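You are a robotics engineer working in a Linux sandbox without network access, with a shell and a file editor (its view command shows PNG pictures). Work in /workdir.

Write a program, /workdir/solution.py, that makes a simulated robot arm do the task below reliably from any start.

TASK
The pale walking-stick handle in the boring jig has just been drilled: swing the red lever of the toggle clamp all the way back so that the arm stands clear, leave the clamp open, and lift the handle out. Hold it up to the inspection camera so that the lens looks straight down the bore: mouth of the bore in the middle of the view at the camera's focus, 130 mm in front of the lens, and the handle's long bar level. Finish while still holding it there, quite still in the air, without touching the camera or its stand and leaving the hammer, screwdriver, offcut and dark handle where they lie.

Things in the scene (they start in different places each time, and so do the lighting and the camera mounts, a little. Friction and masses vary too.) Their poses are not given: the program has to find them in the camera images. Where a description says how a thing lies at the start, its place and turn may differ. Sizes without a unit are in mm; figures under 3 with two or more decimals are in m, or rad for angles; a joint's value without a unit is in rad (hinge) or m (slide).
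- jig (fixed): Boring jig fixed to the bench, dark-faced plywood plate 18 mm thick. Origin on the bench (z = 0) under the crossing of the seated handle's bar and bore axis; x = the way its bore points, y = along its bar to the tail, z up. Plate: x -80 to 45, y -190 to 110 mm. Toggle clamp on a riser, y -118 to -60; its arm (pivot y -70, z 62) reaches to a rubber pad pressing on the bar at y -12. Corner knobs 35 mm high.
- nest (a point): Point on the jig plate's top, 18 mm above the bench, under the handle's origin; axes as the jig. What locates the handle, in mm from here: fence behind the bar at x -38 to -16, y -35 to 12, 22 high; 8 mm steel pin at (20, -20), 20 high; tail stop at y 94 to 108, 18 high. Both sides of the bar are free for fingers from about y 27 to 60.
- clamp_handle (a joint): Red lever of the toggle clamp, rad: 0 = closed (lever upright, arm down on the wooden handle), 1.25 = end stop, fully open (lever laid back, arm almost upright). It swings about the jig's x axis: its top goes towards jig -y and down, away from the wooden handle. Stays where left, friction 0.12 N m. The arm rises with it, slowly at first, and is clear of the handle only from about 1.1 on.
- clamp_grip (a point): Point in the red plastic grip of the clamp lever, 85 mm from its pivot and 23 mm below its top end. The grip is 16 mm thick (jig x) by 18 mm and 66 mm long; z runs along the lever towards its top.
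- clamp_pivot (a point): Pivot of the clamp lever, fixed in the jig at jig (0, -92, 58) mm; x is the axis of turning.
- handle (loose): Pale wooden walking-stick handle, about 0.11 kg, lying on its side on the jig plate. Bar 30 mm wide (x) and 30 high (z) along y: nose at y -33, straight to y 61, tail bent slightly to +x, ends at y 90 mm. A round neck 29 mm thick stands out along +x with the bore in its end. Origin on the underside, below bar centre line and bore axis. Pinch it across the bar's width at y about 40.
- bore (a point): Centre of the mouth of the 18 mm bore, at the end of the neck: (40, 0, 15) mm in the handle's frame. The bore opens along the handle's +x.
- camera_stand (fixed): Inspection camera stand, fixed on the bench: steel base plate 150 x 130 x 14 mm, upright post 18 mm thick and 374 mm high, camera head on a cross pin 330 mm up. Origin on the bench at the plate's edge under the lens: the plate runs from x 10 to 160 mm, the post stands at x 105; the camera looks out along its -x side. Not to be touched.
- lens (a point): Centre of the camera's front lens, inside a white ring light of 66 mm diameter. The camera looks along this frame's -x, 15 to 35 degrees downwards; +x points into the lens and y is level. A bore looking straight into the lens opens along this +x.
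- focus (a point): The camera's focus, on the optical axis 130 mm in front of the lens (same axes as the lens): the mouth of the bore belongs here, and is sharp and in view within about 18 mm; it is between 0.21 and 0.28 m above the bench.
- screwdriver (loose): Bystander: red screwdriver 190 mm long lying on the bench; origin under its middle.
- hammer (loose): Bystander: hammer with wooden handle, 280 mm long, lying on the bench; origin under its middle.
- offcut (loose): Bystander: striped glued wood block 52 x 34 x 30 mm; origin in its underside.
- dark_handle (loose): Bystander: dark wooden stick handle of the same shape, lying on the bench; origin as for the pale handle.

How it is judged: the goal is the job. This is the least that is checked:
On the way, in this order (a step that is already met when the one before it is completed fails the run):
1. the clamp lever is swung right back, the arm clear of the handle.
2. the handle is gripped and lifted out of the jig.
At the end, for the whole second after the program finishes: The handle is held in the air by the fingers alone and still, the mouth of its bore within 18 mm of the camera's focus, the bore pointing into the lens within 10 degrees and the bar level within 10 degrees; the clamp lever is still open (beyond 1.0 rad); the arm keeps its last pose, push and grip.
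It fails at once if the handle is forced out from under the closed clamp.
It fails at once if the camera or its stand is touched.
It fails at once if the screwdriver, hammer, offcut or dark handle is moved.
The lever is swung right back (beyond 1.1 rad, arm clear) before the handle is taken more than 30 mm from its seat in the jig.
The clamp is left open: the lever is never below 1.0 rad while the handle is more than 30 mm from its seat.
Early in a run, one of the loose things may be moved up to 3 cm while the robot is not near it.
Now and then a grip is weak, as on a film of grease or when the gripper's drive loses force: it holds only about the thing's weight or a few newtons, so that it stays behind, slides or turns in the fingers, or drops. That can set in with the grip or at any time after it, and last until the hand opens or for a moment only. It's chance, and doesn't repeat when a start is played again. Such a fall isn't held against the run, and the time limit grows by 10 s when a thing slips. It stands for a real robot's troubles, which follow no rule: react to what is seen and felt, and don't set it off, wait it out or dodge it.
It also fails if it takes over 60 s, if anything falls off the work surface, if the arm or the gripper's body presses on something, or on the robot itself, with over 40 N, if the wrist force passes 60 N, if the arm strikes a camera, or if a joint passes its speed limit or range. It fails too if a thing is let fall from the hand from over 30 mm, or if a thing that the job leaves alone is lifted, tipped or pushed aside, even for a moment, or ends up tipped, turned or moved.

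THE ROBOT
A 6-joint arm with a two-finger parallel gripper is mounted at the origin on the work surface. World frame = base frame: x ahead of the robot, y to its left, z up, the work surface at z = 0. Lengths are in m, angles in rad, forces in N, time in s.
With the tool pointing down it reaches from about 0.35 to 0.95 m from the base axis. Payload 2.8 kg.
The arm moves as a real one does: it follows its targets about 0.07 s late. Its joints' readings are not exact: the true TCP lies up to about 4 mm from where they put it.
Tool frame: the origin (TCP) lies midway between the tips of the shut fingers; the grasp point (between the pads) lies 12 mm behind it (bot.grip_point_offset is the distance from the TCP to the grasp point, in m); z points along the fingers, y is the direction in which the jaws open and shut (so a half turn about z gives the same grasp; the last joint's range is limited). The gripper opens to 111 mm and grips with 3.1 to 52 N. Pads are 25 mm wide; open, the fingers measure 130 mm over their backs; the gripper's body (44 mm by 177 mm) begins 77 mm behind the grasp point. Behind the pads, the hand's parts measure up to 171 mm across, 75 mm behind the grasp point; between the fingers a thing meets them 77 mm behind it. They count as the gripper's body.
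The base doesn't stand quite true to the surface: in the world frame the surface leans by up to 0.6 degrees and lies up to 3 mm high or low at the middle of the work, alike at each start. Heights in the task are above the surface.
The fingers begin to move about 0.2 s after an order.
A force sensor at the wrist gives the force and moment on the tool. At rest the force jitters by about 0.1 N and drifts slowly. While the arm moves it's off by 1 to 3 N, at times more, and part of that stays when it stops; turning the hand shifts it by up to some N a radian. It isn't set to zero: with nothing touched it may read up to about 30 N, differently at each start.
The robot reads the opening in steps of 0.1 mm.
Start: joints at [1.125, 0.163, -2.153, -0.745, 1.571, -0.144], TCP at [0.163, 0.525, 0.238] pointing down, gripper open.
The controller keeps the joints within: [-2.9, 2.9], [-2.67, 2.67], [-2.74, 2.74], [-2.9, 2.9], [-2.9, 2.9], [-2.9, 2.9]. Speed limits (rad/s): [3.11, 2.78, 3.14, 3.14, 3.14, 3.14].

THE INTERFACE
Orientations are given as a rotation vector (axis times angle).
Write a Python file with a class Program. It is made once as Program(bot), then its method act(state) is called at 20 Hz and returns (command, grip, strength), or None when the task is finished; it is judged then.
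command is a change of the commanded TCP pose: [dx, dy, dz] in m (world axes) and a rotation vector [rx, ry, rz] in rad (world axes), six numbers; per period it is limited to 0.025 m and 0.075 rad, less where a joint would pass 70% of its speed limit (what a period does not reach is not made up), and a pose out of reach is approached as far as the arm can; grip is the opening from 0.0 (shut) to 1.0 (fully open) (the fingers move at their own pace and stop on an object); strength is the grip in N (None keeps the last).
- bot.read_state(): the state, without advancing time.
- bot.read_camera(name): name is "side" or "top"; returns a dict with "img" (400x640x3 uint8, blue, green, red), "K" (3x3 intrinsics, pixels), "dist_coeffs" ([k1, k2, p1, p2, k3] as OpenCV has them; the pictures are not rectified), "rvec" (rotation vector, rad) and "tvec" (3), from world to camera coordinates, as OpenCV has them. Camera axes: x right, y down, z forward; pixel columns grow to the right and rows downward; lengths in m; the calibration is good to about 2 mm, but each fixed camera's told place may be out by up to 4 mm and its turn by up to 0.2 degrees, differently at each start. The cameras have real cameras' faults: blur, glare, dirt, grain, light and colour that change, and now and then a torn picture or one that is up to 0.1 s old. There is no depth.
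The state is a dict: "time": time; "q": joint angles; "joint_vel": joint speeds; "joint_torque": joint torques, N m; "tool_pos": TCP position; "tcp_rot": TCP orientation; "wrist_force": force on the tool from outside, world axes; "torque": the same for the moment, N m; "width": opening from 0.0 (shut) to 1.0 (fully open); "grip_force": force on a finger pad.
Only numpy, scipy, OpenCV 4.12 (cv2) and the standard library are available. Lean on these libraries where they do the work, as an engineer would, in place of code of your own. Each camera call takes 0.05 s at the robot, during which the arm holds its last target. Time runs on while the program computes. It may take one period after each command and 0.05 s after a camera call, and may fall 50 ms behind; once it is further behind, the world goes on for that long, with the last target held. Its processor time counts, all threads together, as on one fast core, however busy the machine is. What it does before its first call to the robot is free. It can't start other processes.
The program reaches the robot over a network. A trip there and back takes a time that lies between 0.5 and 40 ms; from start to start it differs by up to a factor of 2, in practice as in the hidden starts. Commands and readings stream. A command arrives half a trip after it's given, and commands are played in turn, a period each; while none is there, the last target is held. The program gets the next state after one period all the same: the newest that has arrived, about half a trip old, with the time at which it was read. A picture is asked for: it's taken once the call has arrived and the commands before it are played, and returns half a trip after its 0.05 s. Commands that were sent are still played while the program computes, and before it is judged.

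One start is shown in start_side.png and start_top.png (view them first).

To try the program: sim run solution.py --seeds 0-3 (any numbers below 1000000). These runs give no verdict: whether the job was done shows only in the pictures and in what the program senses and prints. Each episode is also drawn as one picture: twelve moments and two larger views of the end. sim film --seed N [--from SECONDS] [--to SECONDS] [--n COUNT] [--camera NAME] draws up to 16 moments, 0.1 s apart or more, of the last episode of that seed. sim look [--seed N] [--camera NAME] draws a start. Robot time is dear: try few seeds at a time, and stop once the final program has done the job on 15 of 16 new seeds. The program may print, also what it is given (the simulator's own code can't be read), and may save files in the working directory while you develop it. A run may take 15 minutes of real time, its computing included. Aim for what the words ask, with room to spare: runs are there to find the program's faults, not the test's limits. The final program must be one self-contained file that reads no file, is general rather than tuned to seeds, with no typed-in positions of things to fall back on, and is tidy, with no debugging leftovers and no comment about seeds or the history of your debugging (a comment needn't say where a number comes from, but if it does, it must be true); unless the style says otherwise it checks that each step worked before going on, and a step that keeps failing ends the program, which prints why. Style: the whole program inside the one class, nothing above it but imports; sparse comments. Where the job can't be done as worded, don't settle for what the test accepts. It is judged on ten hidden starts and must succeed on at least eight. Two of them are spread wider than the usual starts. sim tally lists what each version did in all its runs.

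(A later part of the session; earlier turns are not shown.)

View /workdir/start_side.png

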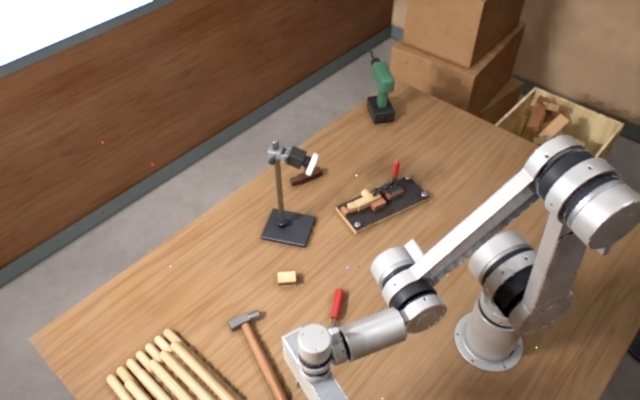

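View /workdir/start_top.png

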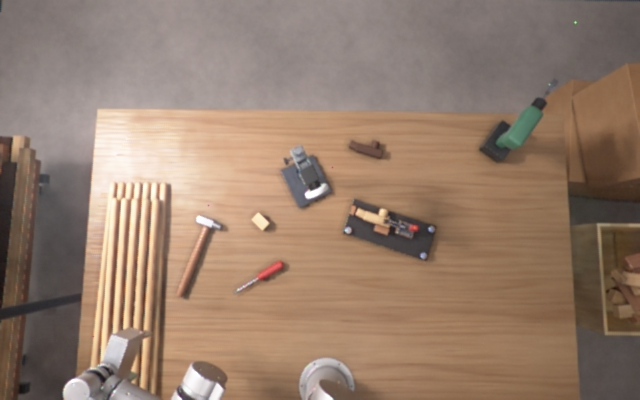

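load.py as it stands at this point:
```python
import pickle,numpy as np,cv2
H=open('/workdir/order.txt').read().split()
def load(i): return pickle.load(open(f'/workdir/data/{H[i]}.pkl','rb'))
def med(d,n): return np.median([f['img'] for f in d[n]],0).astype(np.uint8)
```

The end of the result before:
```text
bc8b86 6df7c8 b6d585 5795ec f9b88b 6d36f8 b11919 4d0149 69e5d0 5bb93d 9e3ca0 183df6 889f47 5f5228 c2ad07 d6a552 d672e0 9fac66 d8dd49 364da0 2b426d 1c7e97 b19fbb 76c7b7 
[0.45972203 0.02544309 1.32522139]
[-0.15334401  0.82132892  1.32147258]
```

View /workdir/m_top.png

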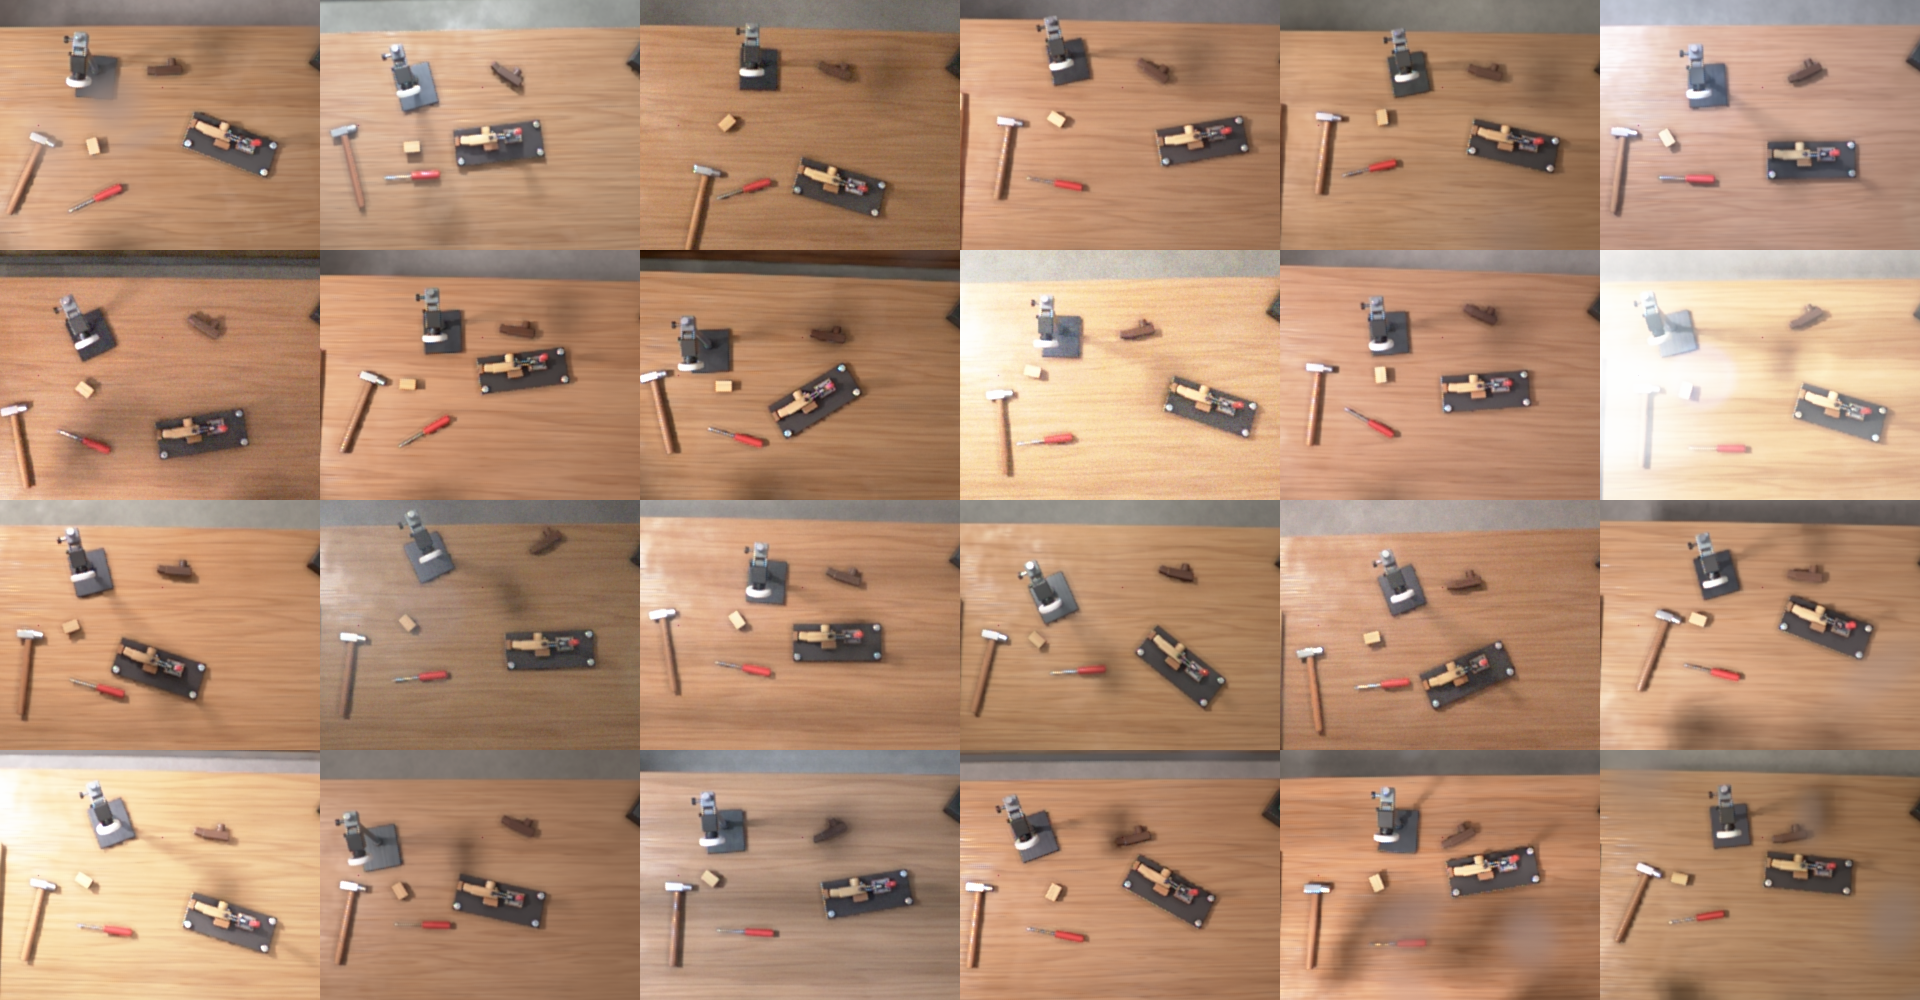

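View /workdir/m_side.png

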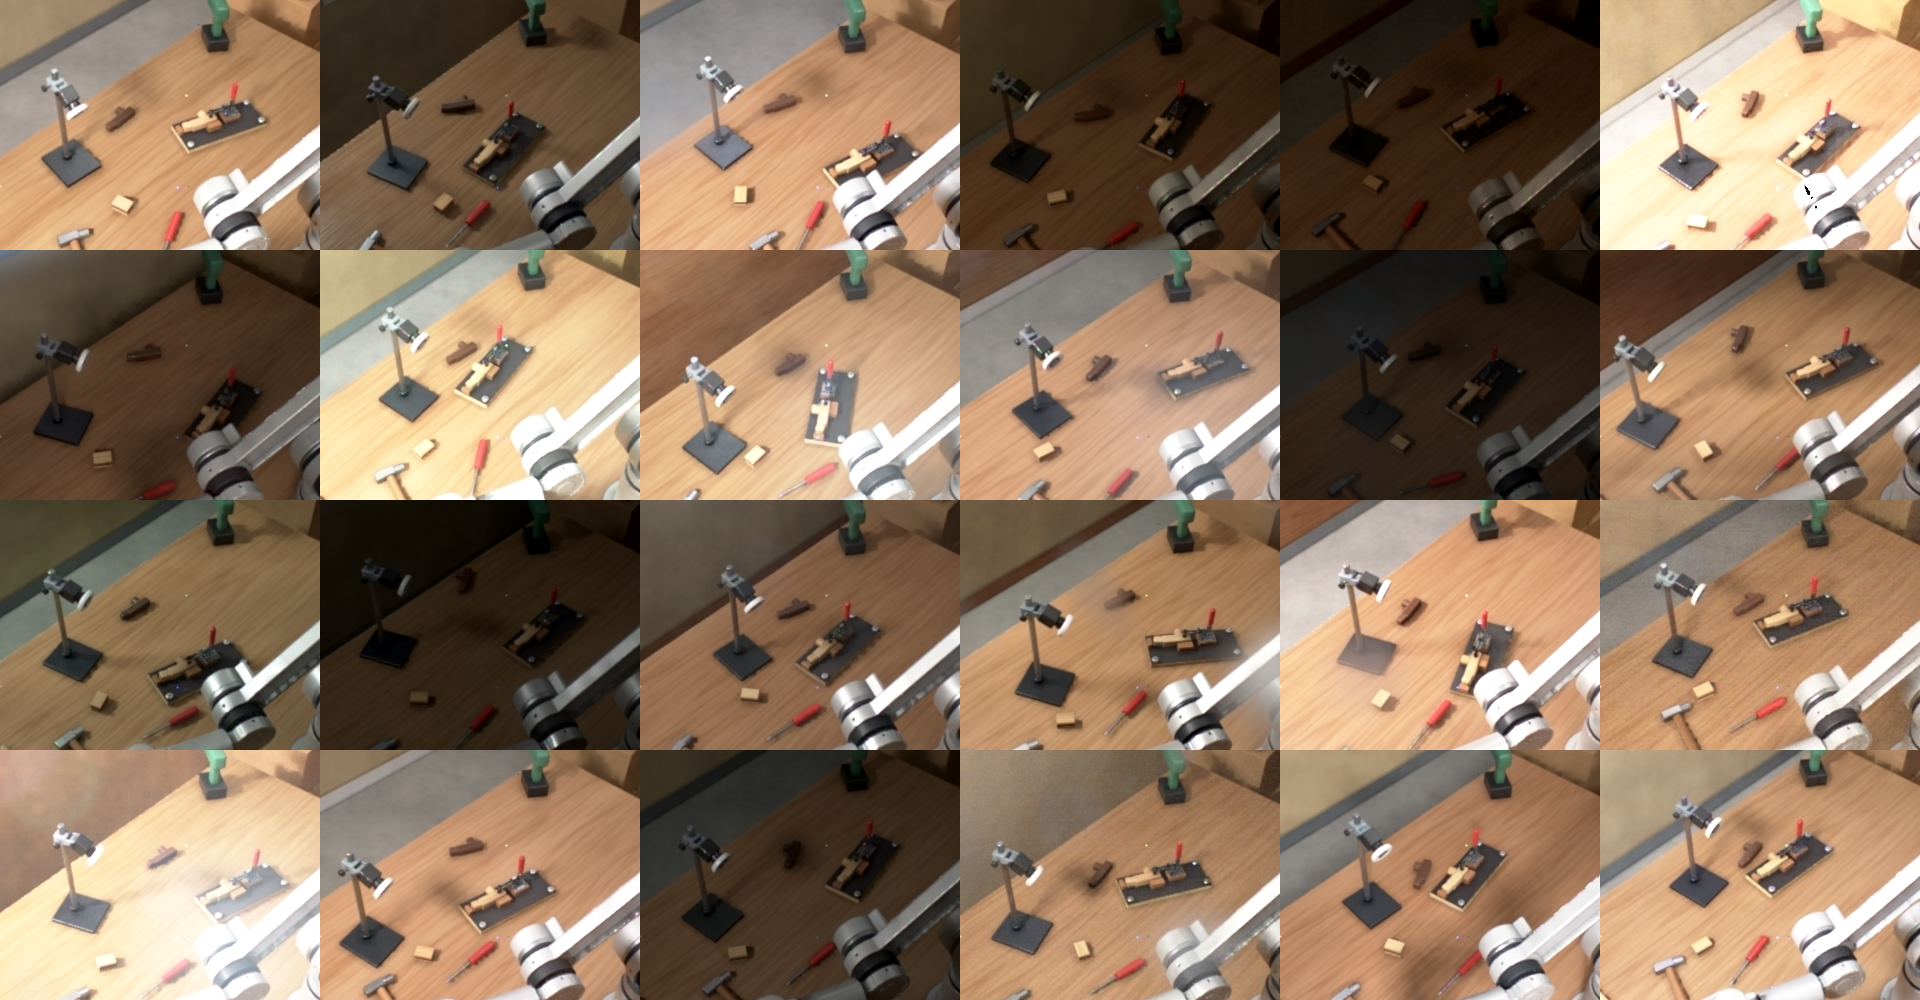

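```bash
cd /workdir; python3 -c "
from load import *
def c(i,n,x,y,w,h,s=7):
    a=np.mean([f['img'] for f in load(i)[n]],0).astype(np.uint8)
    return cv2.resize(a[y:y+h,x:x+w],None,fx=s,fy=s,interpolation=cv2.INTER_LANCZOS4)
r1=np.hstack([c(0,'side',200,140,80,130),c(16,'side',215,135,80,130),c(22,'side',222,135,80,130)])
r2=np.hstack([c(7,'top',270,110,80,80),c(4,'top',255,100,80,80),c(19,'top',180,132,80,80)])
cv2.imwrite('z.png',np.vstack([r1,r2]))
r1=np.hstack([c(15,'side',345,180,110,80,8),c(19,'side',302,178,110,80,8)])
r2=np.hstack([c(10,'top',320,180,110,70,8),c(14,'top',315,190,110,70,8)])
cv2.imwrite('z2.png',np.vstack([r1,r2]))
"
```

View /workdir/z.png

View /workdir/z2.png

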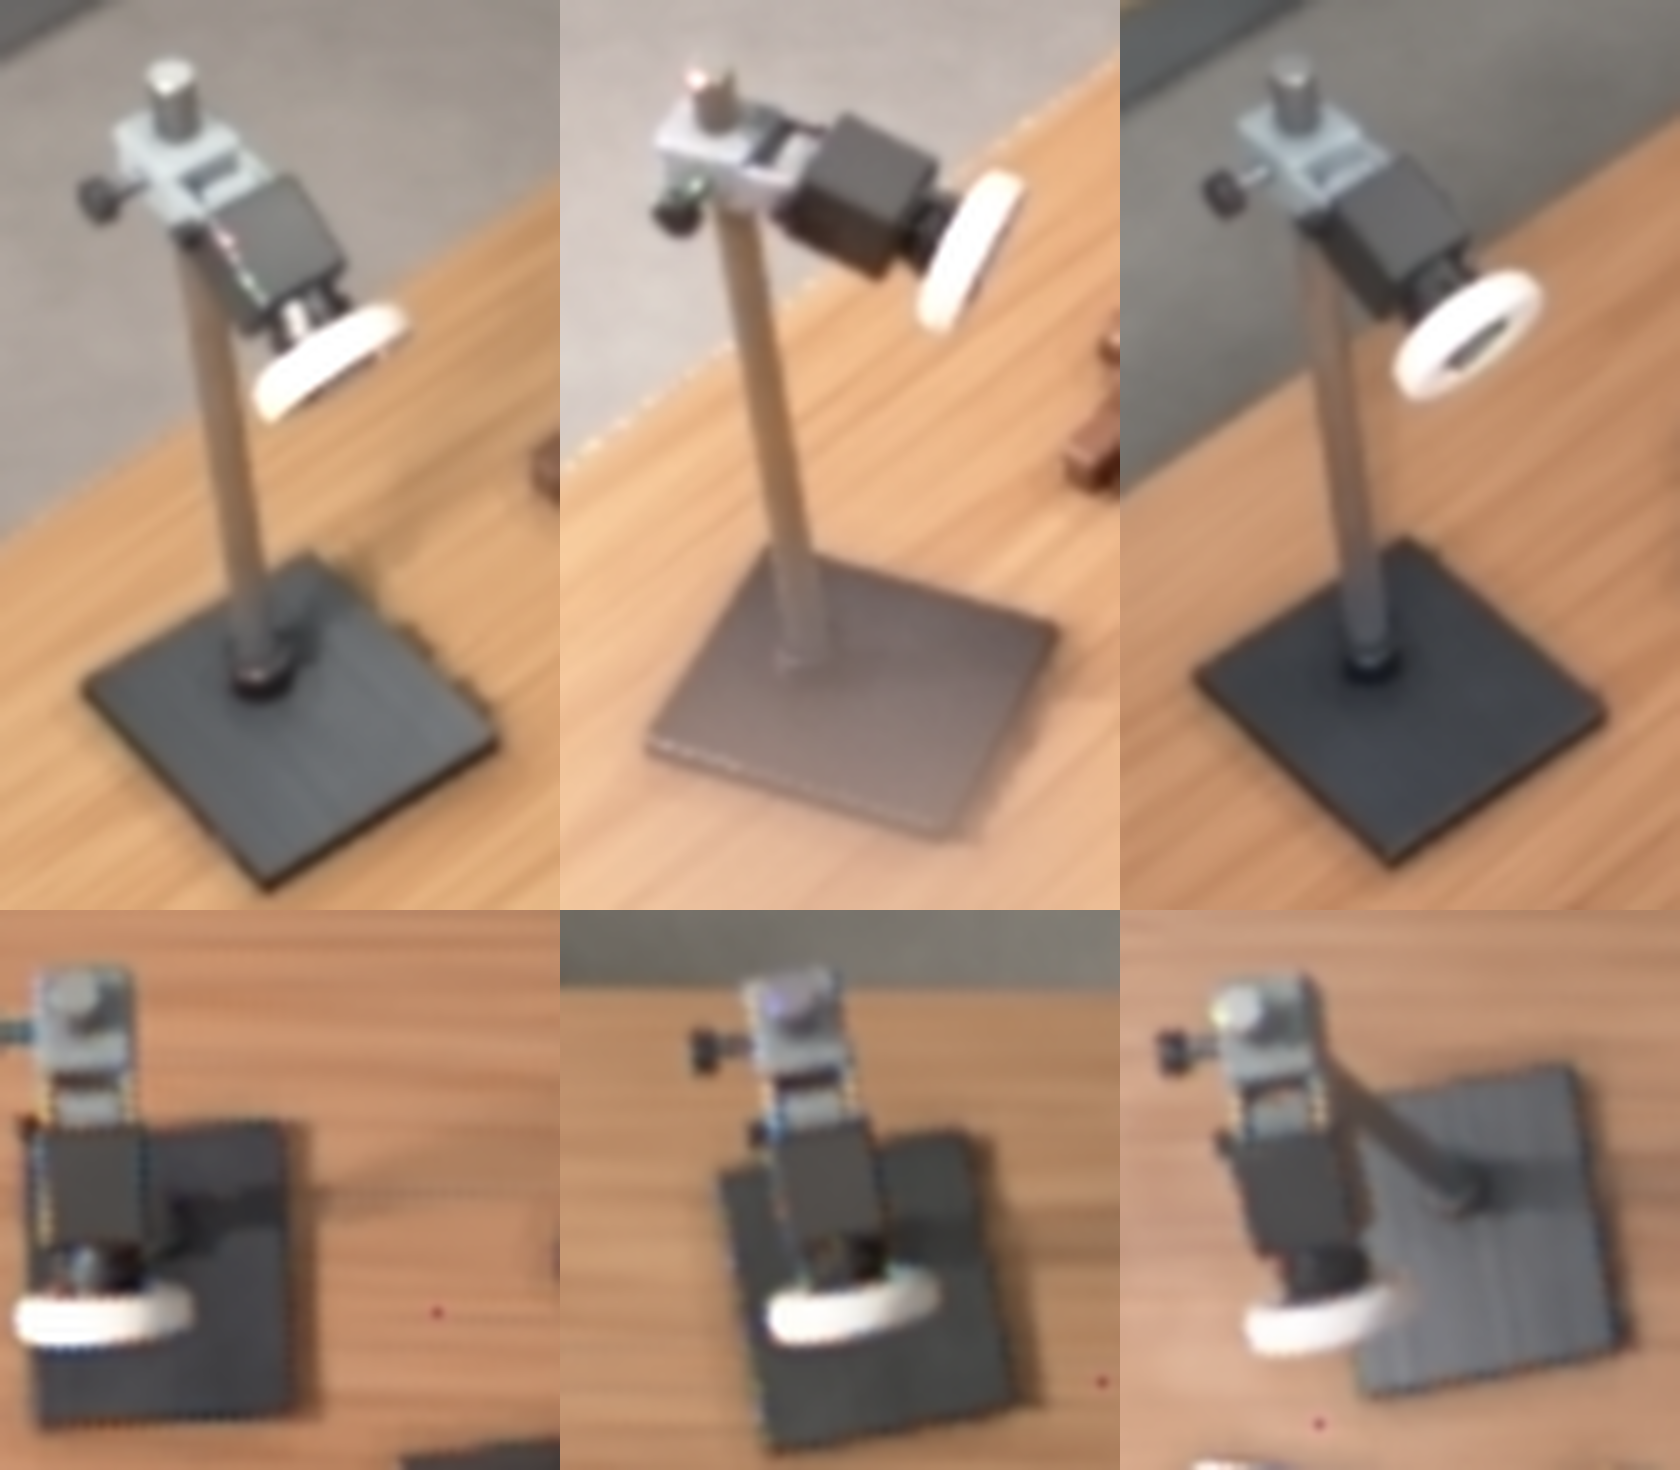

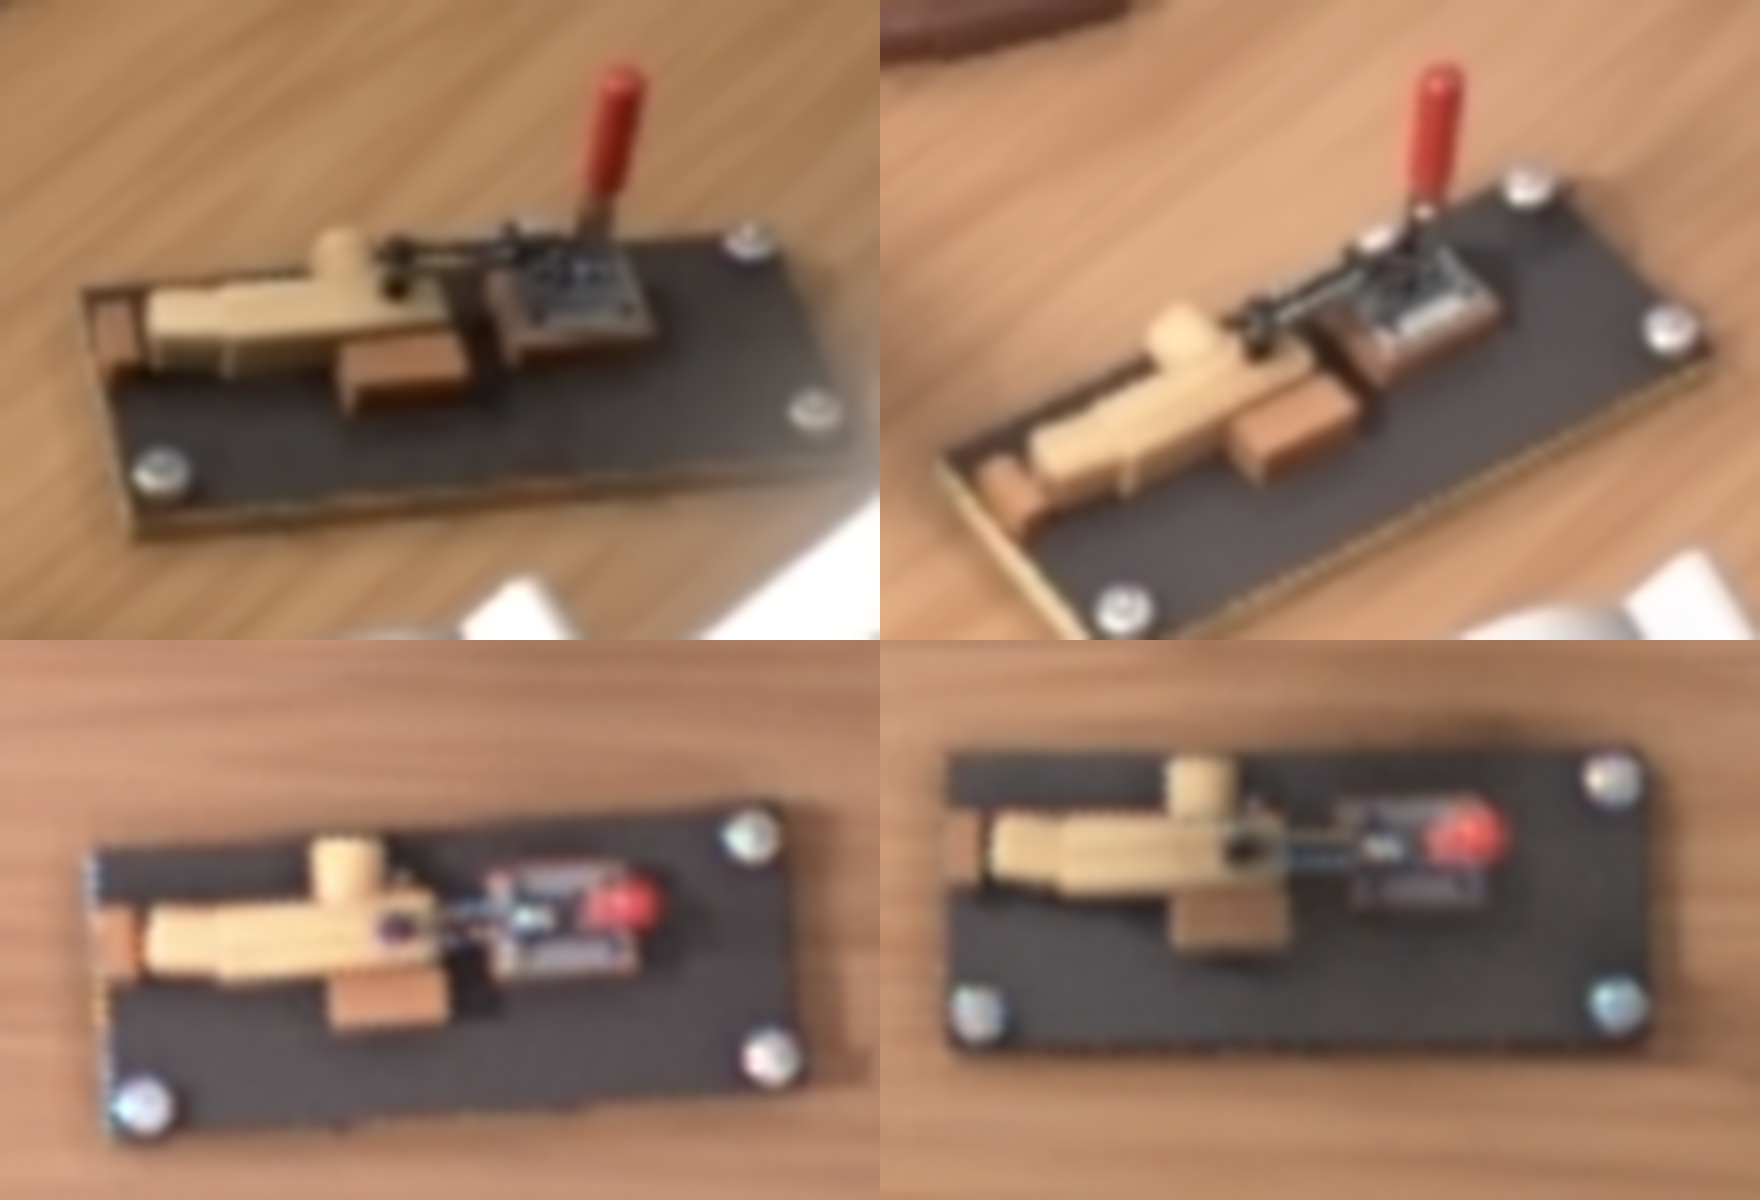

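```bash
cd /workdir; cat > vis.py <<'E'
import numpy as np, cv2
from scipy import sparse
from scipy.spatial.transform import Rotation as Rot
cv2.setNumThreads(1)
class V:
    COLOURS = dict(plate=(75,72,75), ply=(95,140,180), pale=(130,190,235), block=(85,120,180), red=(60,55,210),
                   steel=(175,170,170), clamp=(85,80,85), base=(80,72,70), post=(85,105,125), alu=(175,170,165),
                   body=(68,70,72), black=(35,33,35), ring=(245,245,250))
    SUB = 4
    @staticmethod
    def pose(xyz=(0,0,0), turn=(0,0,0)):
        T=np.eye(4); T[:3,:3]=cv2.Rodrigues(np.array(turn,float))[0]; T[:3,3]=xyz; return T
    def solid(self, paint, x, y, z, axis=None, top=None):
        lo,hi=np.array([x,y,z],float).T/1000
        k=2 if axis is None else axis
        n=4 if axis is None else 12
        a=(np.arange(n)+.5)*2*np.pi/n
        ring=np.c_[np.cos(a),np.sin(a),np.zeros(n)]*(2**.5 if axis is None else 1.02)
        ends=[ring-(0,0,1),ring+(0,0,1)]
        faces=[ends[0][::-1],ends[1]]+[np.array([ends[0][i-1],ends[0][i],ends[1][i],ends[1][i-1]]) for i in range(n)]
        faces=np.array([f[np.minimum(np.arange(12),len(f)-1)] for f in faces])
        faces=np.roll(faces,k+1,axis=2)*(hi-lo)/2+(hi+lo)/2
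        normal=np.cross(faces[:,1]-faces[:,0],faces[:,2]-faces[:,1])
        normal/=np.linalg.norm(normal,axis=1,keepdims=True)
        names=list(self.COLOURS)
        mat=np.full(n+2,names.index(paint)); centre=np.tile((hi+lo)/2,(n+2,1))
        if top: mat[1]=names.index(top); centre[:,2]-=.5
        return faces,normal,centre,mat
    @staticmethod
    def join(*m): return tuple(np.concatenate(a) for a in zip(*m))
    @staticmethod
    def place(m,T):
        R,t=T[:3,:3].T,T[:3,3]
        return m[0]@R+t,m[1]@R,m[2]@R+t,m[3]
    def view(self,frames):
        f=frames[0]
        img=np.median([g['img'] for g in frames],axis=0).astype(np.float32) if len(frames)>1 else f['img'].astype(np.float32)
        K=np.array(f['K'],float)
        img=cv2.undistort(img,K,np.array(f['dist_coeffs'],float))
        img*=150/np.median(img[130:300:3,200:440:3].mean(axis=2))
        T=self.pose(np.ravel(f['tvec']),np.ravel(f['rvec']))
        return dict(img=img,P=K@T[:3],eye=np.linalg.inv(T)[:3,3])
    @staticmethod
    def project(view,pts):
        h=pts@view['P'][:,:3].T+view['P'][:,3]
        return h[...,:2]/h[...,2:]
    def window(self,view,mesh,margin=9):
        uv=self.project(view,mesh[0]).reshape(-1,2)
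        lo=np.clip(uv.min(0)-margin,0,(624,384)).astype(int)
        hi=np.clip(uv.max(0)+margin+1,lo+16,(640,400)).astype(int)
        return lo,hi
    def raster(self,view,mesh,win,shift=(0,0),sub=SUB):
        faces,normal,centre,_=mesh; lo,hi=win
        front=np.flatnonzero(np.einsum('ij,ij->i',view['eye']-faces[:,0],normal)>0)
        front=front[np.argsort(-np.linalg.norm(centre[front]-view['eye'],axis=1))]
        uv=(((self.project(view,faces[front])+shift-lo+.5)*sub-.5)*16).round().astype(np.int32)
        ids=np.zeros((hi-lo)[::-1]*sub,np.uint8)
        for i,poly in zip(front.tolist(),uv): cv2.fillConvexPoly(ids,poly,i+1,cv2.LINE_8,4)
        return ids
    def paint(self,ids,colours,back,blur,sub=SUB):
        lut=np.zeros((256,1,4),np.uint8)
        lut[1:len(colours)+1,0]=np.c_[np.clip(colours/2,0,255).round(),np.full(len(colours),255)]
        im=cv2.resize(cv2.LUT(cv2.merge([ids]*4),lut),back.shape[1::-1],interpolation=cv2.INTER_AREA)
        im=cv2.GaussianBlur(im.astype(np.float32),(0,0),blur)
        return 2*im[...,:3]+back*(1-im[...,3:]/255)
    def surround(self,img,ids):
        cover=cv2.resize((ids>0).astype(np.float32),img.shape[1::-1],interpolation=cv2.INTER_AREA)>0
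        cover=cover.astype(np.uint8)
        free=1-cv2.dilate(cover,np.ones((3,3))).astype(np.float32)
        st=np.dstack([img*free[...,None],free])
        st=cv2.GaussianBlur(st,(0,0),2.5)+.003*cv2.blur(st,(31,31))+1e-6*st.mean(axis=(0,1))
        return st[...,:3]/(st[...,3:]+1e-12),cv2.dilate(cover,np.ones((7,7)))>0
    def nominal(self,mesh):
        return np.array(list(self.COLOURS.values()))[mesh[3]]*(.8+.2*mesh[1][:,2:])
    def likeness(self,view,mesh,shift=(0,0)):
        win=lo,hi=self.window(view,mesh); img=view['img'][lo[1]:hi[1],lo[0]:hi[0]]
        ids=self.raster(view,mesh,win,shift,2)
        back,near=self.surround(img,ids)
        if not near.any(): return 0.
        m=self.paint(ids,self.nominal(mesh),back,.8,2)
        a,b=((cv2.GaussianBlur(x,(0,0),1)-cv2.GaussianBlur(x,(0,0),4))[near].ravel() for x in(img,m))
        return float(a@b/np.sqrt((a@a)*(b@b)+1e-9))
    def equations(self,view,meshes,shift,blur,keep=None):
        mesh=meshes[0]
        win=lo,hi=self.window(view,mesh); img=view['img'][lo[1]:hi[1],lo[0]:hi[0]]
        ids=self.raster(view,mesh,win,shift)
        back,near=self.surround(img,ids)
        total=np.hypot(blur,.7)
        if blur: img=cv2.GaussianBlur(img,(0,0),blur)
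        h,w=near.shape
        mats,which=np.unique(mesh[3],return_inverse=True)
        basis=(np.eye(len(mats))[which][:,:,None]*np.c_[np.ones(len(which)),mesh[1]*.5][:,None]).reshape(len(which),-1)
        basis=np.vstack([np.zeros(basis.shape[1]),basis]).astype(np.float32)
        n=self.SUB**2
        cols=ids.reshape(h,self.SUB,w,self.SUB).transpose(0,2,1,3).ravel()
        cover=sparse.csr_matrix((np.full(cols.size,1/n,np.float32),cols,np.arange(h*w+1)*n),(h*w,len(basis)))
        A=cv2.GaussianBlur((cover@basis).reshape(h,w,-1),(0,0),total)[near]
        nom=self.nominal(mesh)
        base=self.paint(ids,nom,back,total)
        r0=(img-base)[near]
        wt=np.ones(len(A),np.float32)
        for _ in range(2):
            Aw=A*wt[:,None]
            G=np.linalg.inv(Aw.T@A+.5*np.eye(A.shape[1])).astype(np.float32)
            c=G@(Aw.T@r0); r=r0-A@c
            e=(r*r).sum(1); var=np.median(e)+30
            wt=1/(1+e/(6*var))
        colours=nom+basis[1:]@c
        ref=self.paint(ids,colours,back,total)
        J=[(self.paint(self.raster(view,a,win,shift),colours,back,total)-self.paint(self.raster(view,b,win,shift),colours,back,total))[near]/2 for a,b in zip(meshes[1::2],meshes[2::2])]
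        fore=ref
        J+=[-g[near] for g in np.gradient(ref,axis=(1,0))]
        J=np.stack(J,-1)
        Aw=A*wt[:,None]
        G=np.linalg.inv(Aw.T@A+.5*np.eye(A.shape[1])).astype(np.float32)
        Jp=J-(A@(G@(Aw.T@J.reshape(len(A),-1)))).reshape(J.shape)
        Jw=(J*wt[:,None,None]).reshape(-1,J.shape[2])/(var*8)
        if keep is not None: keep.append((img,ref))
        return Jw.T@Jp.reshape(Jw.shape),Jw.T@r.ravel()
    def fit(self,views,model,p,step,spread,blurs=(2,1.5,1,.6,.6),slack=1.,keep=None):
        n=len(p); step=np.r_[step,np.ones(2*len(views))]
        x0=np.r_[p,np.zeros(2*len(views))]; x=x0.copy()
        prior=(step/np.r_[spread,np.full(2*len(views),slack)])**2
        for it,blur in enumerate(blurs):
            meshes=[model(x[:n])]+[model(x[:n]+s*d) for d in np.diag(step[:n]) for s in(1,-1)]
            H=np.diag(prior); g=prior*(x0-x)/step
            for k,view in enumerate(views):
                idx=np.r_[:n,n+2*k,n+2*k+1]
                Hk,gk=self.equations(view,meshes,x[idx[n:]],blur,keep if it==len(blurs)-1 else None)
                H[np.ix_(idx,idx)]+=Hk; g[idx]+=gk
            x+=step*np.clip(np.linalg.solve(H,g),-4,4)
        return x[:n],x[n:].reshape(-1,2)
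    def plates(self,views,size,z,count):
        cell=.005; origin=np.array([.15,-.75])
        grid=np.array([[cell,0,origin[0]],[0,cell,origin[1]],[0,0,z],[0,0,1]])
        dark=0
        for v in views:
            o=np.log(cv2.warpPerspective(v['img'],v['P']@grid,(190,300),flags=cv2.INTER_LINEAR|cv2.WARP_INVERSE_MAP,borderMode=cv2.BORDER_REPLICATE)+20)
            f=.6*o[...,0]-o[...,2]
            f-=cv2.blur(f,(61,61))
            dark=dark+np.tanh(f/np.sqrt(cv2.blur(f*f,(61,61))+.001)/1.5)
        half=np.array(size)/2; r=int(np.hypot(*half)/cell)+6
        gx,gy=np.meshgrid(*[np.arange(-r,r+1)*cell]*2)
        yaws=np.arange(0,np.pi,np.pi/30); maps=[]
        for a in yaws:
            out=np.maximum(abs(gx*np.cos(a)+gy*np.sin(a))-half[0],abs(gy*np.cos(a)-gx*np.sin(a))-half[1])
            inner=(out<0)&(out>-.025); outer=(out>0)&(out<.02)
            maps.append(cv2.filter2D(dark,-1,inner/inner.sum()-outer/outer.sum()))
        maps=np.array(maps); best=maps.max(0); found=[]
        for _ in range(count):
            j,i=np.unravel_index(best.argmax(),best.shape)
            found.append((origin+cell*np.array([i,j]),yaws[maps[:,j,i].argmax()],best[j,i]))
            cv2.circle(best,(int(i),int(j)),12,-9,-1)
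        return found
E
cat > geo.py <<'E'
from vis import *
from load import *
v=V(); S=v.solid
GS=dict(pin=70,b0=-42,b1=4,bw=19,bh=19,r0=-76,r1=-62,rr=33,lr=15,k0=86,k1=124,kw=18,kz0=315,kz1=345,bz=0)
def stand(p,g=GS):
    G=type('G',(),g)
    fixed=v.join(S('base',(10,160),(-65,65),(0,14),top='base'),S('post',(96,114),(-9,9),(14,G.kz0),2),S('alu',(96,114),(-9,9),(G.kz1,374),2),
      S('alu',(G.k0,G.k1),(-G.kw,G.kw),(G.kz0,G.kz1)),S('alu',(G.pin-5,G.k0),(-G.kw,G.kw),(320,340)),S('black',(96,114),(33,43),(321,339),1))
    head=v.join(S('body',(G.b0,G.b1),(-G.bw,G.bw),(G.bz-G.bh,G.bz+G.bh)),S('black',(G.r1,G.b0),(-G.lr,G.lr),(-G.lr,G.lr),0),S('ring',(G.r0,G.r1),(-G.rr,G.rr),(-G.rr,G.rr),0),S('black',(G.r0-.5,G.r0),(-15,15),(-15,15),0))
    return v.place(v.join(fixed,v.place(head,v.pose((G.pin/1000,0,.33),(0,-p[4],0)))),v.pose(p[:3],(0,0,p[3])))
GJ=dict(kx0=-66,kx1=31,ky0=-176,ky1=96,kr=10,kz=33,rw=22,rz=40,sx0=-10,sx1=20,ta=.15,tw=13,tx=0,gr=9,g1=108,g0=42,hx=0,hy=0)
def handle(G):
    return v.join(S('pale',(-15,15),(-33,14),(0,30)),S('pale',(-15,15),(14,61),(0,30)),S('pale',(15,40),(-14.5,14.5),(.5,29.5),0),v.place(S('pale',(-G.tw,G.tw),(0,29),(1,29)),v.pose((G.tx/1000,.061,0),(0,0,-G.ta))))
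def jig(p,g=GJ):
    G=type('G',(),g); r=G.kr
    m=v.join(S('ply',(-80,45),(-190,110),(0,18),top='plate'),*[S('steel',(x-r,x+r),(y-r,y+r),(22,G.kz),2) for x,y in((G.kx0,G.ky0),(G.kx1,G.ky0),(G.kx0,G.ky1))],
      S('block',(-38,-16),(-35,12),(18,40)),S('block',(G.sx0,G.sx1),(94,108),(18,36)),S('block',(-G.rw,G.rw),(-118,-60),(18,G.rz)),S('clamp',(-G.rw+3,G.rw-3),(-114,-64),(G.rz,G.rz+4)),
      S('clamp',(-6,6),(-75,-5),(57,67)),S('clamp',(-5,5),(-98,-86),(45,100)),S('red',(-G.gr,G.gr),(-92-G.gr,-92+G.gr),(58+G.g0,58+G.g1),2),v.place(handle(G),v.pose((G.hx/1000,G.hy/1000,.018))))
    return v.place(m,v.pose(p[:3],(0,0,p[3])))
def coarse(views,model,size,mid,z,extra):
    best=[]
    for c,a,s in v.plates(views,size,z,3):
        for k in range(4):
            y=a+k*np.pi/2; y=(y+np.pi)%(2*np.pi)-np.pi
            xy=c-v.pose(turn=(0,0,y))[:2,:2]@mid
            p=np.r_[xy,0,y,extra]; m=model(p)
            best.append((np.mean([v.likeness(w,m) for w in views]),s,p))
    best.sort(key=lambda b:-b[0]); return best
if __name__=='__main__':
    import time
    np.set_printoptions(precision=4,suppress=True,linewidth=160)
    res=[];tiles=[]
    for i in range(24):
        d=load(i); t=time.process_time(); views=[v.view(d[n]) for n in('top','side')]
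        bj=coarse(views,jig,(.125,.3),(-.0175,-.04),.018,[]); bs=coarse(views,stand,(.15,.13),(.085,0),.014,[.44]); t1=time.process_time()
        keep=[]
        pj,sj=v.fit(views,jig,bj[0][2],[.0015,.0015,.002,.015],[.05,.05,.003,1],keep=keep)
        ps,ss=v.fit(views,stand,bs[0][2],[.0015,.0015,.002,.015,.025],[.05,.05,.003,1,.3],keep=keep)
        print(i,'J %.2f %.2f'%(bj[0][0],bj[1][0]),pj,sj.ravel().round(1),'S %.2f %.2f'%(bs[0][0],bs[1][0]),ps,ss.ravel().round(1),'%.2f %.2f'%(t1-t,time.process_time()-t1))
        res.append((pj,ps))
        row=[]
        for a,b in keep:
            for x in(a,b):
                c=np.zeros((130,110,3),np.uint8); x=np.clip(x,0,255)[:130,:110]; c[:x.shape[0],:x.shape[1]]=x; row.append(c)
        tiles.append(np.hstack(row))
    pickle.dump(res,open('res.pkl','wb'))
    cv2.imwrite('z.png',cv2.resize(np.vstack(tiles[:6]),None,fx=2.2,fy=2.2,interpolation=cv2.INTER_CUBIC))
E
export OMP_NUM_THREADS=1 OPENBLAS_NUM_THREADS=1; python3 geo.py
```

View /workdir/z.png

```text
0 J 0.59 0.16 [ 0.5618 -0.2129 -0.0115 -0.3737] [ 0.6 -1.9  0.8 -2.1] S 0.51 0.23 [ 0.6773  0.2184  0.0013 -0.0893  0.5948] [ 1.3 -3.4  0.8 -0.3] 0.29 0.36
1 J 0.72 0.20 [ 0.5602 -0.0149  0.0028  0.0953] [ 1.9  2.5  4.  -0.8] S 0.65 0.23 [0.6641 0.1941 0.0055 0.2573 0.3884] [-1.4  2.5  0.9  1.1] 0.29 0.35
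2 J 0.50 0.23 [ 0.4253 -0.1145  0.0002 -0.2735] [0.4 1.2 1.  0.1] S 0.75 0.26 [0.7108 0.1385 0.0074 0.0025 0.4704] [ 2.6 -0.5  0.3 -0.7] 0.30 0.37
3 J 0.69 0.14 [ 0.5523 -0.2204  0.0008  0.1885] [-0.   3.   3.1  0.7] S 0.77 0.30 [0.7073 0.1916 0.0116 0.2375 0.4684] [ 3.4 -2.3  0.2 -0.7] 0.30 0.36
4 J 0.70 0.31 [ 0.5684 -0.2098 -0.0108 -0.2085] [-2.1 -0.   0.3 -0.7] S 0.76 0.31 [0.6953 0.113  0.0107 0.2141 0.45  ] [ 2.6 -2.6  0.5  0.2] 0.29 0.37
5 J 0.71 0.22 [ 0.4999 -0.1447  0.0028 -0.0039] [-0.7  3.3  2.   2.9] S 0.73 0.27 [0.6411 0.1667 0.0082 0.0532 0.3914] [ 1.7 -0.9 -1.2  1.1] 0.29 0.37
6 J 0.41 0.29 [ 0.422  -0.1114  0.0031  0.1658] [-1.2  1.1  0.7 -0.3] S 0.65 0.35 [0.6595 0.196  0.0112 0.4535 0.4056] [ 2.1 -1.6 -1.2 -1. ] 0.31 0.38
7 J 0.59 0.35 [ 0.6414 -0.0807 -0.0033  0.1527] [1.2 2.1 2.4 0.1] S 0.69 0.24 [0.6567 0.1503 0.0072 0.0852 0.3917] [ 3.3 -2.3 -0.4 -0.7] 0.28 0.35
8 J 0.61 0.20 [ 0.5192 -0.0285 -0.003   0.5584] [0.6 4.2 4.9 0.2] S 0.68 0.29 [0.5813 0.2867 0.009  0.0737 0.3857] [ 3.  -1.5  1.5 -1.1] 0.28 0.38
9 J 0.61 0.20 [ 0.5222 -0.2754  0.0029 -0.3466] [ 0.4 -0.2  0.   2.9] S 0.54 0.31 [ 0.6581  0.2065  0.0056 -0.0395  0.3005] [ 2.8 -1.8 -0.2  1.9] 0.32 0.37
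10 J 0.71 0.21 [ 0.5415 -0.1325 -0.0041  0.1027] [-0.8  1.3  0.7  2. ] S 0.58 0.27 [0.6205 0.168  0.0058 0.116  0.4952] [ 4.3 -2.6 -0.  -0.3] 0.32 0.36
11 J 0.55 0.16 [ 0.5022 -0.2291 -0.0027 -0.2989] [-0.9  0.9 -1.3 -0.6] S 0.64 0.23 [0.6636 0.2914 0.0124 0.2411 0.5104] [ 1.7 -1.  -2.8 -0.1] 0.27 0.39
12 J 0.52 0.29 [ 0.4937  0.0204 -0.0044 -0.3077] [-2.2  3.6  1.5  1.1] S 0.59 0.28 [0.6966 0.2029 0.0071 0.2649 0.3031] [-1.2  0.2 -2.3  1.6] 0.29 0.38
13 J 0.60 0.27 [ 0.5374 -0.1956 -0.0032  0.0294] [-0.9  2.8  5.1  1.8] S 0.52 0.27 [0.7512 0.1413 0.0026 0.4383 0.3229] [ 0.2 -3.2  0.6  0. ] 0.31 0.38
14 J 0.62 0.40 [ 0.546  -0.094   0.0103  0.0312] [-0.4  2.9  2.5  2. ] S 0.70 0.30 [ 0.6353  0.115   0.0072 -0.0408  0.5081] [ 2.  -0.3 -0.  -0.7] 0.28 0.35
15 J 0.66 0.27 [ 0.4987 -0.165  -0.0018 -0.661 ] [1.5 2.5 3.9 1.3] S 0.64 0.25 [0.6042 0.2048 0.0041 0.4495 0.4253] [-1.3  0.3 -0.4  2.3] 0.29 0.38
16 J 0.48 0.13 [ 0.4572 -0.029  -0.0004  0.3756] [0.8 4.3 2.3 0.6] S 0.60 0.26 [0.6539 0.1135 0.0105 0.3537 0.3524] [ 1.2  0.2 -1.4 -0.1] 0.30 0.37
17 J 0.58 0.20 [ 0.6132 -0.175  -0.0046 -0.341 ] [-0.7  0.5 -0.1 -3.2] S 0.61 0.27 [0.6691 0.1474 0.0126 0.2937 0.3569] [ 1.  -1.2 -1.  -1.3] 0.28 0.38
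18 J 0.62 0.23 [ 0.4561 -0.1934 -0.0056 -0.2843] [-1.   2.3  2.2  1.6] S 0.64 0.24 [0.6688 0.1605 0.008  0.3789 0.5107] [ 2.3 -1.4 -1.7  1.4] 0.29 0.39
19 J 0.72 0.27 [ 0.5499 -0.0382 -0.0059 -0.2154] [ 0.9  0.4  2.1 -1. ] S 0.75 0.38 [0.6138 0.3181 0.008  0.1973 0.44  ] [ 0.7 -2.5 -1.4  0.5] 0.30 0.40
20 J 0.52 0.31 [ 0.5391 -0.2129  0.0033  0.1576] [-0.1  2.1  0.9  0.5] S 0.65 0.31 [0.6485 0.2364 0.008  0.0805 0.4312] [ 3.7 -0.8  0.6 -1.8] 0.30 0.38
21 J 0.66 0.21 [ 0.585  -0.1572 -0.0034 -0.5235] [ 0.6 -1.6  2.  -1.3] S 0.55 0.30 [0.6599 0.2393 0.0034 0.3384 0.5664] [-0.3 -3.7 -0.   0.5] 0.32 0.40
22 J 0.61 0.21 [ 0.6165 -0.1247 -0.0089  0.1588] [-0.4 -0.6 -0.6 -1.3] S 0.75 0.36 [ 0.6567  0.1593  0.0062 -0.0562  0.456 ] [ 1.3 -2.9 -1.7  0. ] 0.30 0.38
23 J 0.68 0.29 [ 0.6141 -0.1343 -0.0078 -0.0758] [-0.3  0.6  0.3 -0.5] S 0.66 0.28 [0.6577 0.0976 0.0077 0.1282 0.3209] [ 2.3 -2.5 -1.   0.1] 0.29 0.35
```

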